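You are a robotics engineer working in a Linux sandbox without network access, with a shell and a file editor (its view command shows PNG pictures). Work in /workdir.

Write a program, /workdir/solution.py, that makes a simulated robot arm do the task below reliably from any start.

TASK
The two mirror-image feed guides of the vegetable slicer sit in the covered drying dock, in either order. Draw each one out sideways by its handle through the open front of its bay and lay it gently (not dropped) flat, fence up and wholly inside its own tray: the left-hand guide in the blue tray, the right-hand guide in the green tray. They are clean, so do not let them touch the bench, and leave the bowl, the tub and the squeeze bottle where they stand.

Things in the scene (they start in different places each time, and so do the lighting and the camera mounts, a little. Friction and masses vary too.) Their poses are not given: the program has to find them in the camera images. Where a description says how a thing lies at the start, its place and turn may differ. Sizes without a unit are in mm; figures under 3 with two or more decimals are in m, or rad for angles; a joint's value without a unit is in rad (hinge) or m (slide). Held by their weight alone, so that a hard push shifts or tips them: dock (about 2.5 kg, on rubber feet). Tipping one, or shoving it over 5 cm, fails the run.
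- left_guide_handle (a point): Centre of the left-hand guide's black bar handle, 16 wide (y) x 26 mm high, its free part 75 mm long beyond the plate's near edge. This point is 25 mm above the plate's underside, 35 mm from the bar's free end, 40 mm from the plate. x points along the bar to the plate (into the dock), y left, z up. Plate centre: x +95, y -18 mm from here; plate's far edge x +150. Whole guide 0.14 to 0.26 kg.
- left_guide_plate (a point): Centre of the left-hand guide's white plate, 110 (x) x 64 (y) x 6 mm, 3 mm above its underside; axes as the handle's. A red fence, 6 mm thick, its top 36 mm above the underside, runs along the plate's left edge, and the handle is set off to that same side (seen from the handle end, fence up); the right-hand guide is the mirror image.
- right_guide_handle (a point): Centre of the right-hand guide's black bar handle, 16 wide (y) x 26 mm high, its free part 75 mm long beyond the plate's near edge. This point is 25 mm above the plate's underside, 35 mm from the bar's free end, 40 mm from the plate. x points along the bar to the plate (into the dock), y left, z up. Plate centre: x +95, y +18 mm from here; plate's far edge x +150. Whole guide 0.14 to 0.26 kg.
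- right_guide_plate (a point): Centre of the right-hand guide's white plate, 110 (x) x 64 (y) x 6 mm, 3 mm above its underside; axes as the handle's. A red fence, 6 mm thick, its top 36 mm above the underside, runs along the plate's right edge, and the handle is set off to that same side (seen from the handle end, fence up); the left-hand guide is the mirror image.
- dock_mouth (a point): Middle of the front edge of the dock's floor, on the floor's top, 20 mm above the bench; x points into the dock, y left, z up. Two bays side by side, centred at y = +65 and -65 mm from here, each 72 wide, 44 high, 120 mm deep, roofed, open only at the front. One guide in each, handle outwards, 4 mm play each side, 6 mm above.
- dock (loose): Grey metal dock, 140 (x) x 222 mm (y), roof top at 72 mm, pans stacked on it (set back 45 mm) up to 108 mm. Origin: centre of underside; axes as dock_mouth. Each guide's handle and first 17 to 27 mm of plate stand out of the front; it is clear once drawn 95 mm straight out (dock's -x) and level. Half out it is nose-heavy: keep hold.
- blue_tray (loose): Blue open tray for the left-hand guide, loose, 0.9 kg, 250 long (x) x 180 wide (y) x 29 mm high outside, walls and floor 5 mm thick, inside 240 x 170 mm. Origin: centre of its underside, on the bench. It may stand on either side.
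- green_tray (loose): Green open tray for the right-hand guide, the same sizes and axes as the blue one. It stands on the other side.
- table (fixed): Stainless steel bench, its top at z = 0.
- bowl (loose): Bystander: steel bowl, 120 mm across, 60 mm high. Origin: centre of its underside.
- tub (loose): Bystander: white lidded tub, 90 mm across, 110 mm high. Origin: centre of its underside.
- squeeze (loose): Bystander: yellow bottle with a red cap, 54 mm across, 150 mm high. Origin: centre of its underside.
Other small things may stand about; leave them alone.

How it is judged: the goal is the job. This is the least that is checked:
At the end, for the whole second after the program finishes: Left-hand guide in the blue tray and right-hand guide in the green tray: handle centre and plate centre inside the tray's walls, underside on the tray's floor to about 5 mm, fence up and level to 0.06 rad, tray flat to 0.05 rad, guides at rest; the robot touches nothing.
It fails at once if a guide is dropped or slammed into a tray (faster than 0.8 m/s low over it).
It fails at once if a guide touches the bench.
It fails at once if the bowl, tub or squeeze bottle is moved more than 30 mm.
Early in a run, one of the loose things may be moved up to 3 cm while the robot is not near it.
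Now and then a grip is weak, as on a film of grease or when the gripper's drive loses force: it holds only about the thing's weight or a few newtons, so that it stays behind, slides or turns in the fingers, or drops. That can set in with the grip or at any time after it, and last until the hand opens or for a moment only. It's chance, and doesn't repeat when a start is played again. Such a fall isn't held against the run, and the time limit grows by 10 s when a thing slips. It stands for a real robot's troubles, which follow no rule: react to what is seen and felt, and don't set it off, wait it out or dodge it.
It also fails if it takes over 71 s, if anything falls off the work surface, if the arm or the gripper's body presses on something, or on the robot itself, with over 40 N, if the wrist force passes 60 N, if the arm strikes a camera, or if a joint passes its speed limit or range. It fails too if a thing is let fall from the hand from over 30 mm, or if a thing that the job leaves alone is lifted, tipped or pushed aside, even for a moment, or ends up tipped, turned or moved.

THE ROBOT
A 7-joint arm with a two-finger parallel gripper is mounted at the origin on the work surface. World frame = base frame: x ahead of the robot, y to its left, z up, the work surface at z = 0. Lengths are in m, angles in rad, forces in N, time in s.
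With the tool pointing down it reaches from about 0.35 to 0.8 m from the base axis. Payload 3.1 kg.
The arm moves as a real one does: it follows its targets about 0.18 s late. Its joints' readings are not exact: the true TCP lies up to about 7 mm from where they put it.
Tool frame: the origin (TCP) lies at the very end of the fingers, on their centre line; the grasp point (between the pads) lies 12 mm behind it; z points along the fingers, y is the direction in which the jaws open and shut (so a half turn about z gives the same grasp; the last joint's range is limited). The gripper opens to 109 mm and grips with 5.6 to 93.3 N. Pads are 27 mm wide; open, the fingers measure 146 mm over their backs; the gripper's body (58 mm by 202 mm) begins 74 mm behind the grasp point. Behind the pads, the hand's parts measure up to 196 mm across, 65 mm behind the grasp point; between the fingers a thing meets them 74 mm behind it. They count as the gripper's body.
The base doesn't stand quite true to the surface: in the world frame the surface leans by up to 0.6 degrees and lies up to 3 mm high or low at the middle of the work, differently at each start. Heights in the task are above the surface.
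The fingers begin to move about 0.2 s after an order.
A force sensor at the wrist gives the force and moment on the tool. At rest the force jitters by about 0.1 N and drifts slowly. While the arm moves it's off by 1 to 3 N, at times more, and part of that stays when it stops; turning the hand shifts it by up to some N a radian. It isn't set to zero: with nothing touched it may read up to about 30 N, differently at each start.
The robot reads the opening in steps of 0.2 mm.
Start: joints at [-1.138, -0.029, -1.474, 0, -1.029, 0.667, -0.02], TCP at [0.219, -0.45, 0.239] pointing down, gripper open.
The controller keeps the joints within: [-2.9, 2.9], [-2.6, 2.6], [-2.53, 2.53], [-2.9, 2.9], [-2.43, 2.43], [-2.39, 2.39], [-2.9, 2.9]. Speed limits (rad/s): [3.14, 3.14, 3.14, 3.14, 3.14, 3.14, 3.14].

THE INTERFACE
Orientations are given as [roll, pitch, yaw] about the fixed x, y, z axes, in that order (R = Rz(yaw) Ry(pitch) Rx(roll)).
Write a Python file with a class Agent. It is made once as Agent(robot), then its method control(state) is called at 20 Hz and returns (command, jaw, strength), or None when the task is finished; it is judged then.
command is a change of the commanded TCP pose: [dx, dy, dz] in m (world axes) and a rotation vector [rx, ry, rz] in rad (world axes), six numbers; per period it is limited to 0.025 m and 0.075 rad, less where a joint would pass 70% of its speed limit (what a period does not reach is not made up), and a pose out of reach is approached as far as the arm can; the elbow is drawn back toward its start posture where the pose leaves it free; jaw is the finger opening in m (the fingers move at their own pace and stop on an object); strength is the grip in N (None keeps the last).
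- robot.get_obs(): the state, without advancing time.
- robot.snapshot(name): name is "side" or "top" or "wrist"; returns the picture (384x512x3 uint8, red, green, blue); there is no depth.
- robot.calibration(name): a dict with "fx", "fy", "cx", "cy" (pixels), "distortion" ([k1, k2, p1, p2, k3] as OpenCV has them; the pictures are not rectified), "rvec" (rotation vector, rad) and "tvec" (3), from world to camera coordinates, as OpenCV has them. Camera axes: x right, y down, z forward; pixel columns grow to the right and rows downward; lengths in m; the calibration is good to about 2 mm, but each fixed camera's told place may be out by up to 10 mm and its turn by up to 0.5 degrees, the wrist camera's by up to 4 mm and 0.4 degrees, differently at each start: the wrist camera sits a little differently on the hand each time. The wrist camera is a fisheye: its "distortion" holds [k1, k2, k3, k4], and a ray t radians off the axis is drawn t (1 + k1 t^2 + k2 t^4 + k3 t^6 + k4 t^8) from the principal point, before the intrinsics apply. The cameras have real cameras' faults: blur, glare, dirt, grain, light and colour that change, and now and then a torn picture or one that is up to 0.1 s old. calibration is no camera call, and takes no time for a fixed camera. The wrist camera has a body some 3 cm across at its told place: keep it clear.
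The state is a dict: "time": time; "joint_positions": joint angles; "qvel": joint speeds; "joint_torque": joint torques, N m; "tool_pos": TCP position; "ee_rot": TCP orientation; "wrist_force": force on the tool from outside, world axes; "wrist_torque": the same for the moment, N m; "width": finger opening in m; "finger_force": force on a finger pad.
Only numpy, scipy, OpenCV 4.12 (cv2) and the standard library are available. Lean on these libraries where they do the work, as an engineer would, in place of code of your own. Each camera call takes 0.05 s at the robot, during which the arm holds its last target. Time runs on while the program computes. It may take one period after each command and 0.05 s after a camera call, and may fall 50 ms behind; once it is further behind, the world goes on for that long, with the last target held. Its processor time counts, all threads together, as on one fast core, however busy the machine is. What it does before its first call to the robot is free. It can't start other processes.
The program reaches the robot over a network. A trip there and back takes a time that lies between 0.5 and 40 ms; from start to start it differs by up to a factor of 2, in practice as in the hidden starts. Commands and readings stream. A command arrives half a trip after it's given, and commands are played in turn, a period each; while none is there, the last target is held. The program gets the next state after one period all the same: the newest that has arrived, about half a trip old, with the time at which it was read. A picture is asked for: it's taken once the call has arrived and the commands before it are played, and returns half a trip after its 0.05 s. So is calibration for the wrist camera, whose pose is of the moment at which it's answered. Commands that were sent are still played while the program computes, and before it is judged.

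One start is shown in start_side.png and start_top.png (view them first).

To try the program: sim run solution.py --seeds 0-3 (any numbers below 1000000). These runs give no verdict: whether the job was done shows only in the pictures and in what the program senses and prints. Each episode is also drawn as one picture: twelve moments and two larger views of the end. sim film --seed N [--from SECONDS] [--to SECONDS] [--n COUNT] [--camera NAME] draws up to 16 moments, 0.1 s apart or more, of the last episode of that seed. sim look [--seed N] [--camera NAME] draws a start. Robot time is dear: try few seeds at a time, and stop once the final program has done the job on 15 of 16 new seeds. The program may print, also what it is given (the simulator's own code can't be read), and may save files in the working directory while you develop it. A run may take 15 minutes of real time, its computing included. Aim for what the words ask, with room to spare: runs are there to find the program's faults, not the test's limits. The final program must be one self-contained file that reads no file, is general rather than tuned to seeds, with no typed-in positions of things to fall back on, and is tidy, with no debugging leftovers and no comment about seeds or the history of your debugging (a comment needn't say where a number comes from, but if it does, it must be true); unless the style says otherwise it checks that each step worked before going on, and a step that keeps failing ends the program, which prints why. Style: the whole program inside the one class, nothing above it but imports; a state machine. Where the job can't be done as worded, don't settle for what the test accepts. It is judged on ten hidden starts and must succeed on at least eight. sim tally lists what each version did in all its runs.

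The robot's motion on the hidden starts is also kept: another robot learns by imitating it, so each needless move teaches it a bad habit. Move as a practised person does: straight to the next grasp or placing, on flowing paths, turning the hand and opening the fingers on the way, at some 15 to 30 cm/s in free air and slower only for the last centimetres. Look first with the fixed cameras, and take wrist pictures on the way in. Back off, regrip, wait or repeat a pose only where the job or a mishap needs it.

View /workdir/start_side.png

View /workdir/start_top.png

```bash
cd /workdir; ls -la; sim --help; sim run --help; sim look --help; sim film --help; nproc; python3 -V
```

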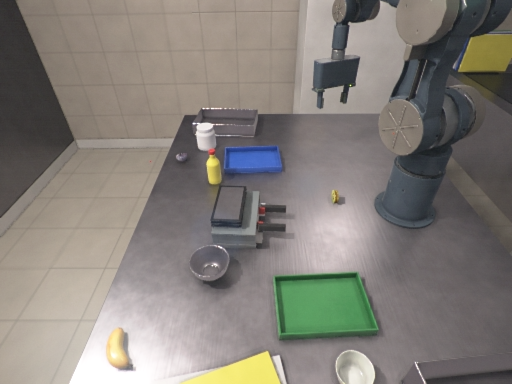

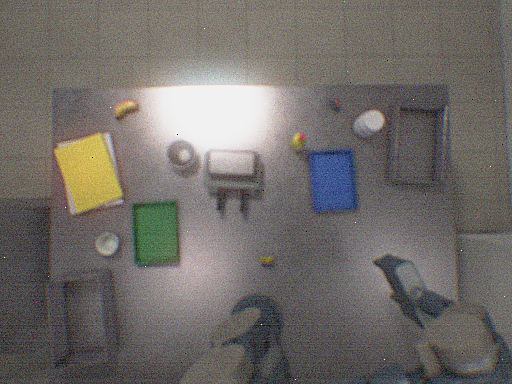

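```text
total 684
drwxr-xr-x  3 agent agent   4096 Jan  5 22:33 .
drwxr-xr-x 23 root  root    4096 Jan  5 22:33 ..
drwxr-xr-x  2 agent agent   4096 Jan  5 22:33 pics
-rw-r--r--  1 agent agent 229699 Jan  1  1970 start_side.png
-rw-r--r--  1 agent agent 452844 Jan  1  1970 start_top.png
usage: sim [-h] {run,look,film,tally} ...

positional arguments:
  {run,look,film,tally}

options:
  -h, --help            show this help message and exit
usage: sim run [-h] [--seeds SEEDS] [--film] program

positional arguments:
  program

options:
  -h, --help     show this help message and exit
  --seeds SEEDS
  --film
usage: sim look [-h] [--seed SEED] [--camera CAMERA]

options:
  -h, --help       show this help message and exit
  --seed SEED
  --camera CAMERA
usage: sim film [-h] [--seed SEED] [--from START] [--to STOP] [--n N]
                [--camera CAMERA]

options:
  -h, --help       show this help message and exit
  --seed SEED
  --from START
  --to STOP
  --n N
  --camera CAMERA
4
Python 3.13.15
```

```bash
cd /workdir; mkdir -p d; cat > probe.py <<'E'
import numpy as np, cv2, pickle, time, os
class Agent:
    def __init__(s, robot):
        s.r=robot
    def control(s, st):
        d={'st':st}
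        for n in ('side','top','wrist'):
            d[n]=[s.r.snapshot(n) for _ in range(3)]; d['c'+n]=s.r.calibration(n)
        k=len([f for f in os.listdir('d') if f.startswith('p')])
        pickle.dump(d,open(f'd/p{k}.pkl','wb'))
        if k==0:
            print(st)
            for n in ('side','top','wrist'): print(n,d['c'+n])
        print(k, os.getcwd())
        return None
E
sim run probe.py --seeds 0; ls . d pics; sim look --seed 1; sim tally
```

```text
seed 0: ran (1.83 s)
  peaks (forces smoothed over 0.04 s; joint_speed as a share of its limit): {'wrist_N': 0.64, 'joint_speed': 0.0}
  printed:
    {'time': 0.0, 'joint_positions': array([-1.13798252e+00, -2.19927556e-02, -1.48632103e+00,  1.32912067e-03,
           -1.03166492e+00,  6.67124677e-01, -1.99847247e-02]), 'qvel': array([-0.00320478, -0.00687665,  0.00399822, -0.00070268,  0.00459416,
            0.00418365,  0.00048313]), 'joint_torque': array([-1.85285547e-01, -4.87538222e+01,  4.94441336e+01, -2.56816506e+00,
            3.65663204e+00, -5.24152840e-02,  2.58524378e-02]), 'tool_pos': array([ 0.21632656, -0.44283235,  0.22873301]), 'ee_rot': array([ 3.13984081, -0.02149439,  2.02376916]), 'wrist_force': array([  6.4091974 ,  12.56358534, -21.05964038]), 'wrist_torque': array([ 0.44482407, -0.42165334, -0.11761175]), 'finger_force': 0.0, 'width': 0.109386}
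    side {'fx': 314.25600000000003, 'fy': 313.77600000000007, 'cx': 257.38800000000003, 'cy': 194.5, 'distortion': array([-0.05363,  0.0599 ,  0.00045,  0.00134, -0.0205 ]), 'rvec': array([ 0.04138348, -2.82355466,  1.34715822]), 'tvec': array([0.55452625, 0.06530747, 1.1660095 ])}
    top {'fx': 293.08000000000004, 'fy': 293.168, 'cx': 257.48400000000004, 'cy': 186.324, 'distortion': array([-0.0326 ,  0.03686, -0.00016, -0.00024, -0.01284]), 'rvec': array([ 2.1909458 , -2.17343836,  0.06901082]), 'tvec': array([-0.02197681,  0.55836544,  1.17863372])}
    wrist {'fx': 335.44000000000005, 'fy': 335.20000000000005, 'cx': 255.5, 'cy': 191.5, 'distortion': array([-0.012,  0.   ,  0.   ,  0.   ]), 'rvec': array([-0.6885602 ,  2.98334407,  0.38708316]), 'tvec': array([0.01713235, 0.44349474, 0.53406975])}
    0 /workdir
1 run
.:
d
pics
probe.py
start_side.png
start_top.png

d:
p0.pkl

pics:
picture: /workdir/pics/look_1.png
version 1, probe.py: 1 runs, on seeds 0; peak wrist force 1 N, highest fall 0 mm, largest shift of a thing to be left alone 0 mm
The program as it stands hasn't run.
```

```bash
cd /workdir; for s in 2 3 4 5 6 7; do sim look --seed $s; done; sim look --seed 1 --camera wrist; ls pics; python3 -c "
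import cv2,pickle,numpy as np
print(cv2.imread('pics/look_2.png').shape)
d=pickle.load(open('d/p0.pkl','rb'))
cv2.imwrite('a.png',np.hstack([d[n][0] for n in ('side','top','wrist')])[...,::-1])
from scipy.spatial.transform import Rotation as R
for n in ('side','top','wrist'):
  c=d['c'+n];Rc=R.from_rotvec(c['rvec']).as_matrix();p=-Rc.T@c['tvec'];print(n,p,Rc.T.round(3))
Rt=R.from_euler('xyz',d['st']['ee_rot']).as_matrix()
print(Rt,Rt.T@(p-d['st']['tool_pos']),Rt.T@Rc.T)
"
```

View /workdir/a.png

View /workdir/pics/look_2.png

```text
picture: /workdir/pics/look_2.png
picture: /workdir/pics/look_3.png
picture: /workdir/pics/look_4.png
picture: /workdir/pics/look_5.png
picture: /workdir/pics/look_6.png
picture: /workdir/pics/look_7.png
picture: /workdir/pics/look_8.png
look_1.png
look_2.png
look_3.png
look_4.png
look_5.png
look_6.png
look_7.png
look_8.png
(384, 512, 3)
side [0.52867832 0.88116772 0.78446494] [[-1.    -0.018  0.023]
 [-0.029  0.629 -0.777]
 [-0.    -0.777 -0.629]]
top [ 0.47439417 -0.02630832  1.21477999] [[ 0.008 -0.997  0.07 ]
 [-1.    -0.008  0.007]
 [-0.007 -0.07  -0.998]]
wrist [ 0.261959   -0.50073462  0.40355164] [[-0.899 -0.424 -0.109]
 [-0.438  0.869  0.23 ]
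 [-0.002  0.255 -0.967]]
[[-0.43753939  0.89916515 -0.0078309 ]
 [ 0.89894235  0.43760596  0.02009184]
 [ 0.02149273  0.00175144 -0.99976747]] [-0.06825946  0.0159989  -0.17629869] [[-4.32008302e-04  9.72276577e-01  2.33833428e-01]
 [-9.99999732e-01 -5.58364243e-04  4.74167826e-04]
 [ 5.91586496e-04 -2.33833160e-01  9.72276557e-01]]
```

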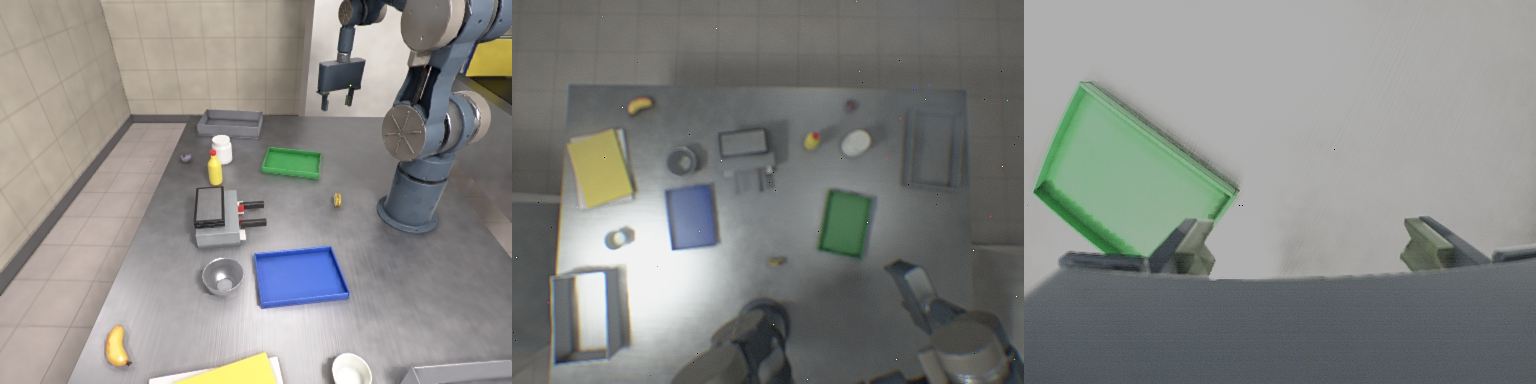

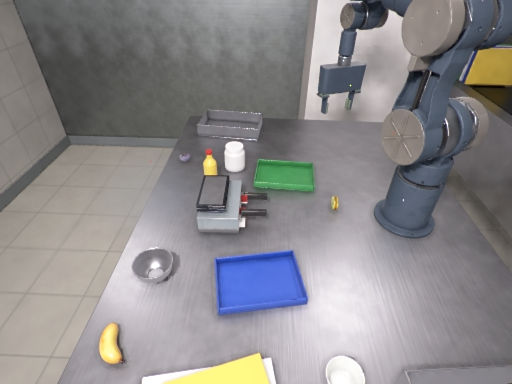

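```bash
cd /workdir; sim run probe.py --seeds 1-8 | grep -A3 seed | grep -v peaks | tr '\n' ' '; ls d; python3 -c "
import cv2,pickle,numpy as np,glob
D=[pickle.load(open(f,'rb')) for f in sorted(glob.glob('d/p*.pkl'))]
while len(D)<9: D.append(D[0])
for n in ('side','top'):
  cv2.imwrite(n+'.png',np.vstack([np.hstack([d[n][0] for d in D[i:i+3]]) for i in (0,3,6)])[...,::-1])
"
```

View /workdir/side.png

View /workdir/top.png

```text
seed 1: ran (1.86 s)   printed:     4 /workdir seed 2: ran (1.89 s)   printed:     2 /workdir seed 3: ran (1.83 s)   printed:     1 /workdir seed 4: ran (1.87 s)   printed:     3 /workdir seed 5: ran (1.82 s)   printed:     5 /workdir seed 6: ran (1.84 s)   printed:     6 /workdir seed 7: ran (1.86 s)   printed:     7 /workdir seed 8: ran (1.82 s)   printed:     8 /workdir p0.pkl
p1.pkl
p2.pkl
p3.pkl
p4.pkl
p5.pkl
p6.pkl
p7.pkl
p8.pkl
```

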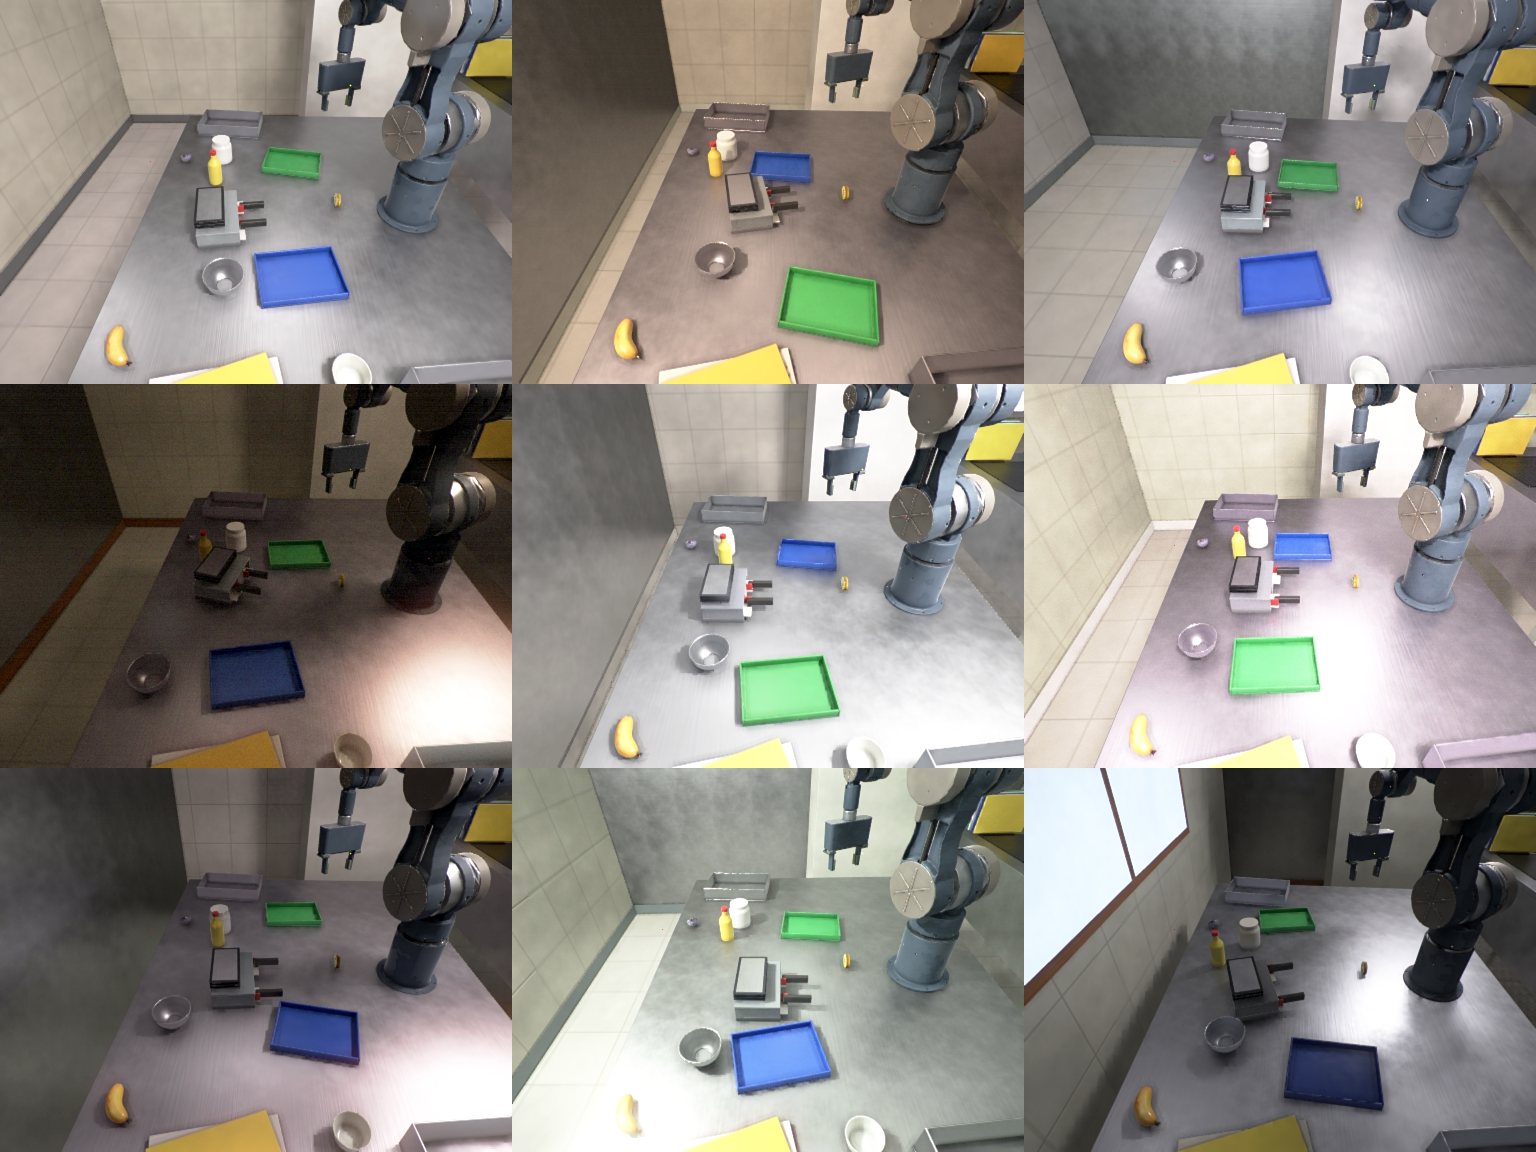

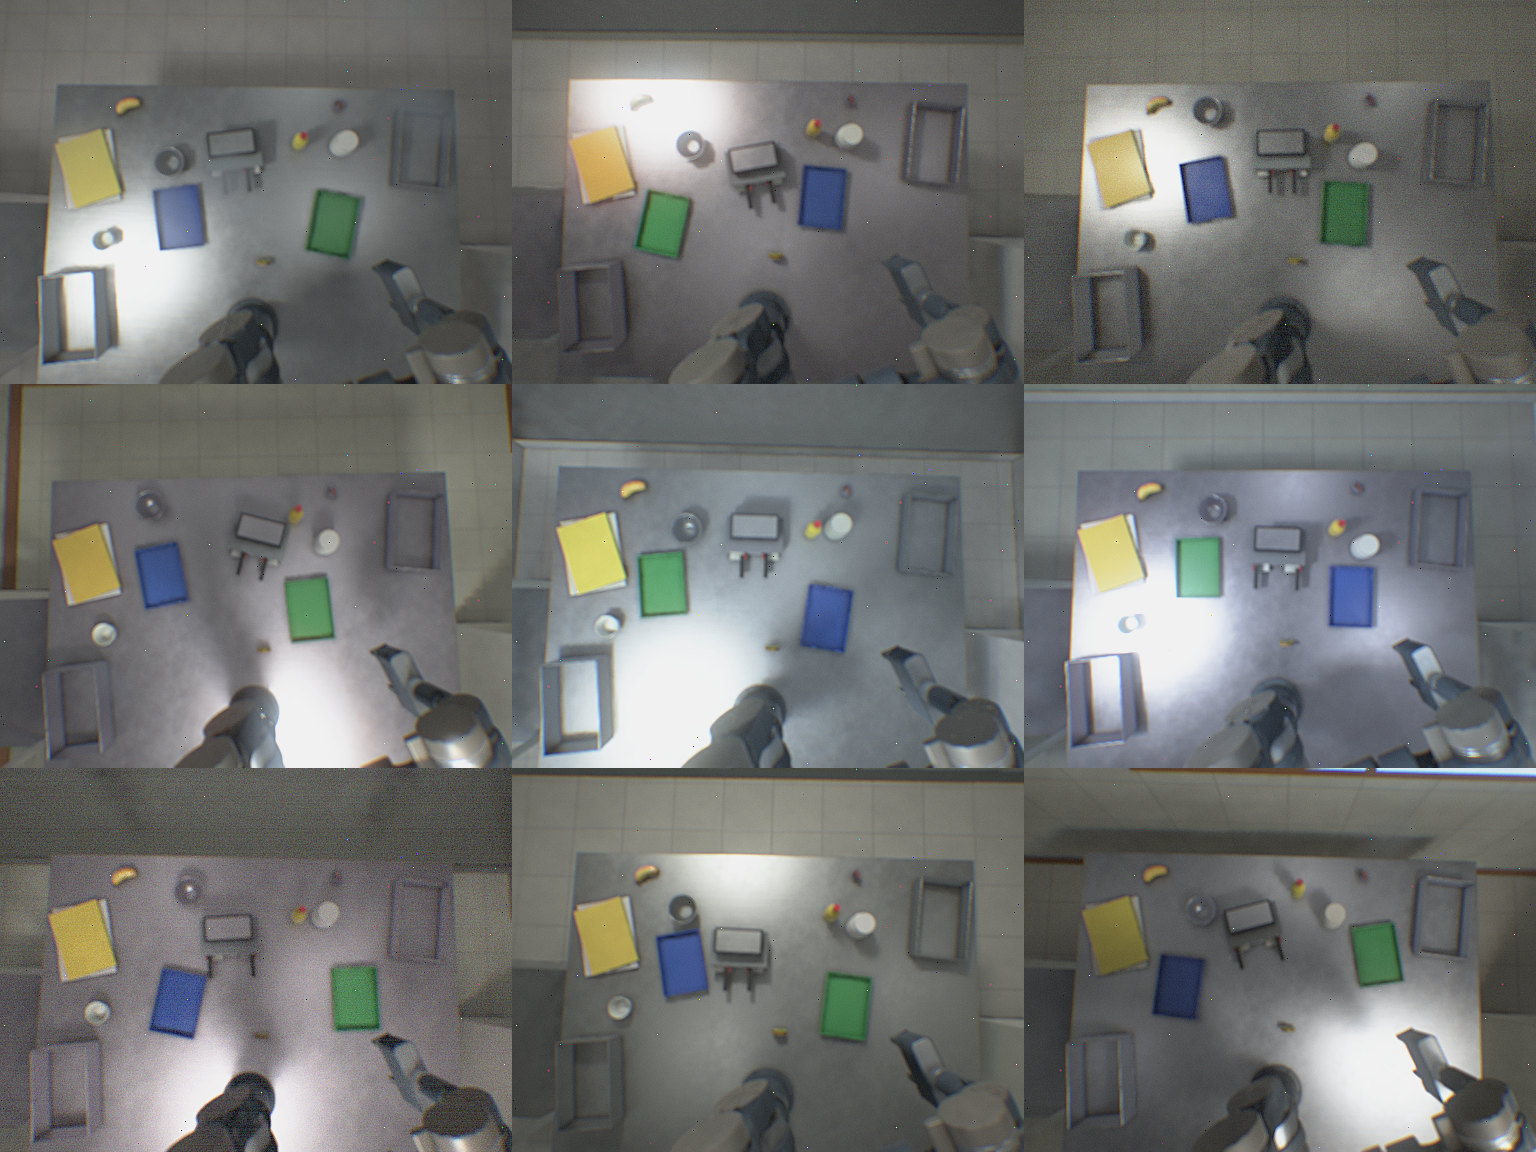

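```bash
cd /workdir; cat > u.py <<'E'
import cv2,pickle,numpy as np,glob
from scipy.spatial.transform import Rotation as R
def proj(c,P):
    P=np.asarray(P,float);sh=P.shape[:-1]
    K=np.array([[c['fx'],0,c['cx']],[0,c['fy'],c['cy']],[0,0,1]])
    f=cv2.fisheye.projectPoints if len(c['distortion'])==4 else cv2.projectPoints
    return f(P.reshape(-1,1,3),np.array(c['rvec']),np.array(c['tvec']),K,np.array(c['distortion']))[0].reshape(sh+(2,))
def rect(im,c,z,x0,x1,y0,y1,s):
    X,Y=np.meshgrid(np.arange(x1,x0,-s),np.arange(y1,y0,-s),indexing='ij')
    return cv2.remap(im,proj(c,np.dstack([X,Y,X*0+z])).astype('f4'),None,cv2.INTER_CUBIC)
def grid(L,n):
    L=list(L)
    while len(L)%n: L.append(L[0]*0)
    return np.vstack([np.hstack(L[i:i+n]) for i in range(0,len(L),n)])
E
python3 -c "
from u import *
D=[pickle.load(open(f,'rb')) for f in sorted(glob.glob('d/p*.pkl'))]
cv2.imwrite('a.png',grid([rect(d[n][0],d['c'+n],.05,.4,.8,-.2,.25,.0015) for d in D for n in ('side','top')],6)[...,::-1])
"
```

View /workdir/a.png

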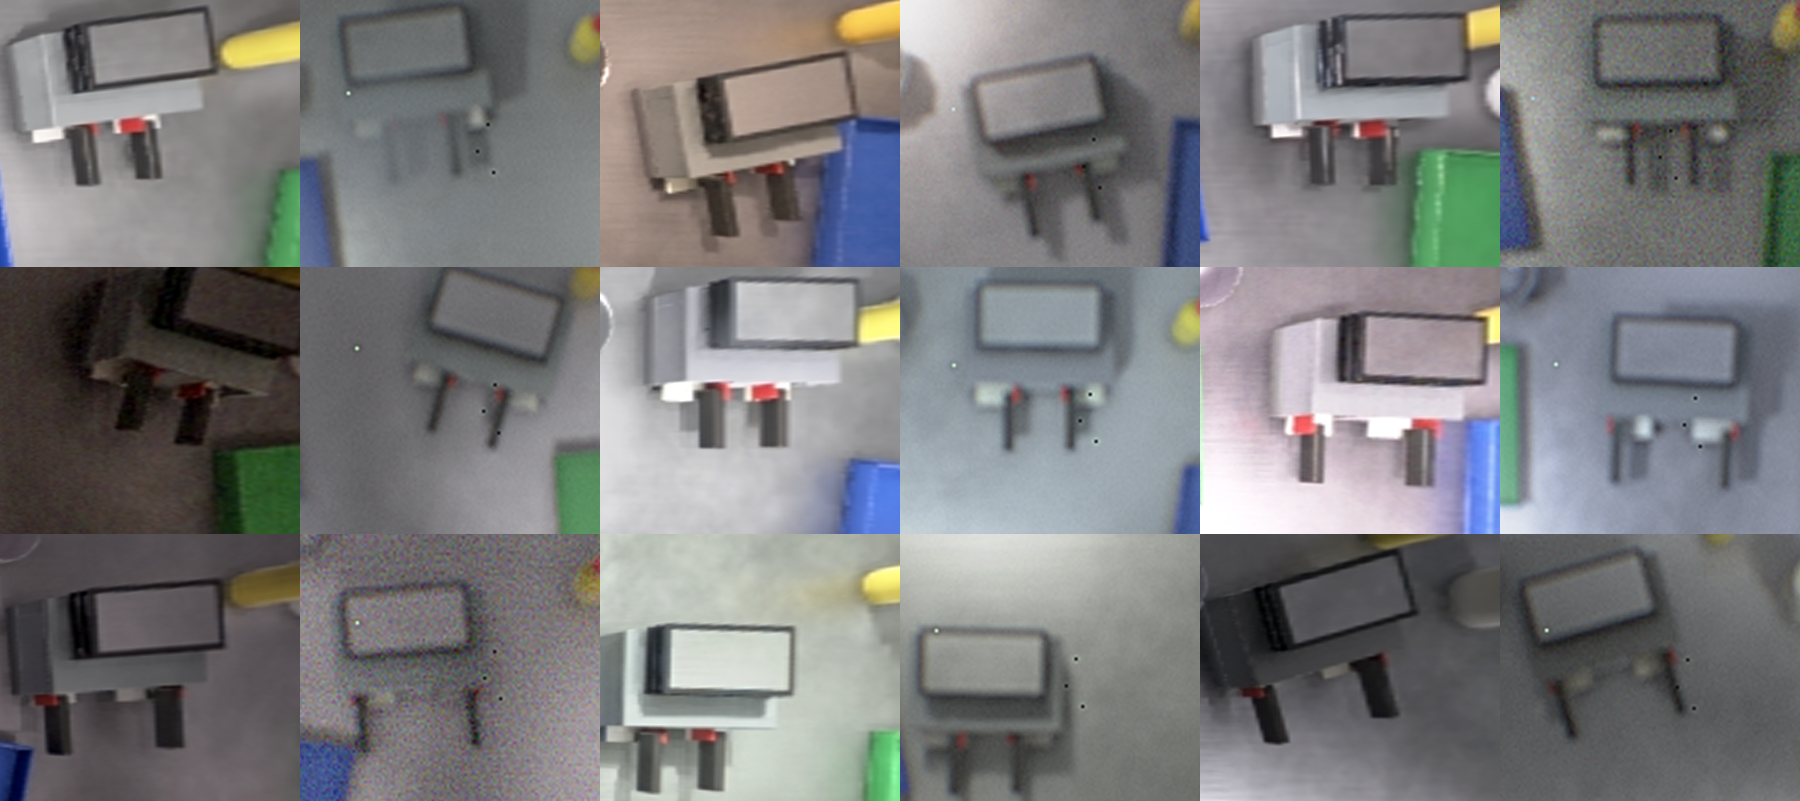

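```bash
cd /workdir; cat > c.py <<'E'
from u import *
def coarse(ims,cals):
    s=.004;x0,x1,y0,y1=.3,.9,-.4,.4
    def ridge(n,z,k):
        g=np.log(cv2.cvtColor(ims[n],cv2.COLOR_RGB2GRAY).astype('f4')+8)
        r=cv2.GaussianBlur(rect(g,cals[n],z,x0,x1,y0,y1,s),(0,0),.7)
        return np.minimum(cv2.morphologyEx(r,cv2.MORPH_BLACKHAT,np.ones((k,k))),.4)
    rim=ridge('side',.108,7)+ridge('top',.108,7); bar=ridge('side',.045,15)+ridge('top',.055,7)
    t=np.linspace(-1,1,25)
    rp=np.vstack([np.c_[.095+.048*t,0*t+.092*a] for a in(-1,1)]+[np.c_[.095+.048*a+0*t,.092*t] for a in(-1,1)])
    def K(p,yaw):
        c,sn=np.cos(yaw),np.sin(yaw);q=p@np.array([[c,sn],[-sn,c]]);k=np.zeros((101,101),'f4')
        np.add.at(k,tuple(np.round(50-q/s).astype(int).T),1/len(p));return k
    best=[]
    for yaw in np.arange(-.6,.61,.04):
        a=cv2.filter2D(rim,-1,K(rp,yaw))
        for h in(.047,.083):
            hp=np.vstack([np.c_[-.06+.035*t,0*t+h*a_] for a_ in(-1,1)])
            b=cv2.filter2D(bar,-1,K(hp,yaw));S=a+.6*b
            i,j=np.unravel_index(S.argmax(),S.shape);best.append((S[i,j],x1-i*s,y1-j*s,yaw,h,a[i,j],b[i,j]))
    return np.array(max(best))
if __name__=='__main__':
    import time
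    for f in sorted(glob.glob('d/p*.pkl')):
        d=pickle.load(open(f,'rb'));t=time.process_time()
        print(coarse({n:d[n][0] for n in('side','top')},{n:d['c'+n] for n in('side','top')}).round(3),time.process_time()-t,d['st']['tool_pos'].round(4),d['st']['ee_rot'].round(3))
        c=d['cwrist'];Rc=R.from_rotvec(c['rvec']).as_matrix();p=-Rc.T@c['tvec'];Rt=R.from_euler('xyz',d['st']['ee_rot']).as_matrix()
        print('   ',(Rt.T@(p-d['st']['tool_pos'])).round(4),R.from_matrix(Rt.T@Rc.T).as_rotvec().round(4),c['fx'])
E
python3 c.py
```

```text
[0.666 0.62  0.08  0.2   0.047 0.383 0.472] 0.3050426070000001 [ 0.2163 -0.4428  0.2287] [ 3.14  -0.021  2.024]
    [-0.0683  0.016  -0.1763] [-0.1857  0.1849 -1.5633] 335.44000000000005
[0.818 0.548 0.02  0.2   0.047 0.439 0.631] 0.28077887999999995 [ 0.2164 -0.4428  0.2287] [ 3.14  -0.021  2.024]
    [-0.0683  0.016  -0.1763] [-0.1857  0.1849 -1.5633] 335.44000000000005
[0.876 0.616 0.008 0.04  0.047 0.507 0.614] 0.2694064490000001 [ 0.2163 -0.4428  0.2287] [ 3.14  -0.022  2.024]
    [-0.0683  0.016  -0.1764] [-0.1855  0.1847 -1.5633] 335.44000000000005
[ 0.997  0.628 -0.012 -0.24   0.047  0.562  0.725] 0.28936640999999996 [ 0.2163 -0.4429  0.2287] [ 3.14  -0.022  2.024]
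    [-0.0683  0.016  -0.1763] [-0.1856  0.1848 -1.5633] 335.44000000000005
[0.848 0.62  0.04  0.    0.047 0.429 0.698] 0.2608163270000001 [ 0.2162 -0.4429  0.2287] [ 3.14  -0.022  2.024]
    [-0.0683  0.016  -0.1763] [-0.1857  0.1848 -1.5633] 335.44000000000005
[ 0.804  0.572 -0.008 -0.04   0.083  0.404  0.667] 0.29051555600000034 [ 0.2164 -0.4429  0.2287] [ 3.14  -0.021  2.024]
    [-0.0683  0.016  -0.1763] [-0.1857  0.1848 -1.5633] 335.44000000000005
[0.994 0.568 0.08  0.08  0.083 0.543 0.752] 0.2587051309999997 [ 0.2163 -0.4428  0.2287] [ 3.14  -0.022  2.024]
    [-0.0683  0.016  -0.1763] [-0.1857  0.1848 -1.5633] 335.44000000000005
[0.77  0.508 0.12  0.04  0.047 0.417 0.588] 0.28395176300000013 [ 0.2164 -0.4429  0.2287] [ 3.14  -0.021  2.024]
    [-0.0683  0.016  -0.1763] [-0.1857  0.1848 -1.5633] 335.44000000000005
[1.106 0.6   0.084 0.28  0.083 0.64  0.776] 0.2730411799999999 [ 0.2163 -0.4429  0.2287] [ 3.14  -0.021  2.024]
    [-0.0683  0.016  -0.1763] [-0.1857  0.1848 -1.5633] 335.44000000000005
```

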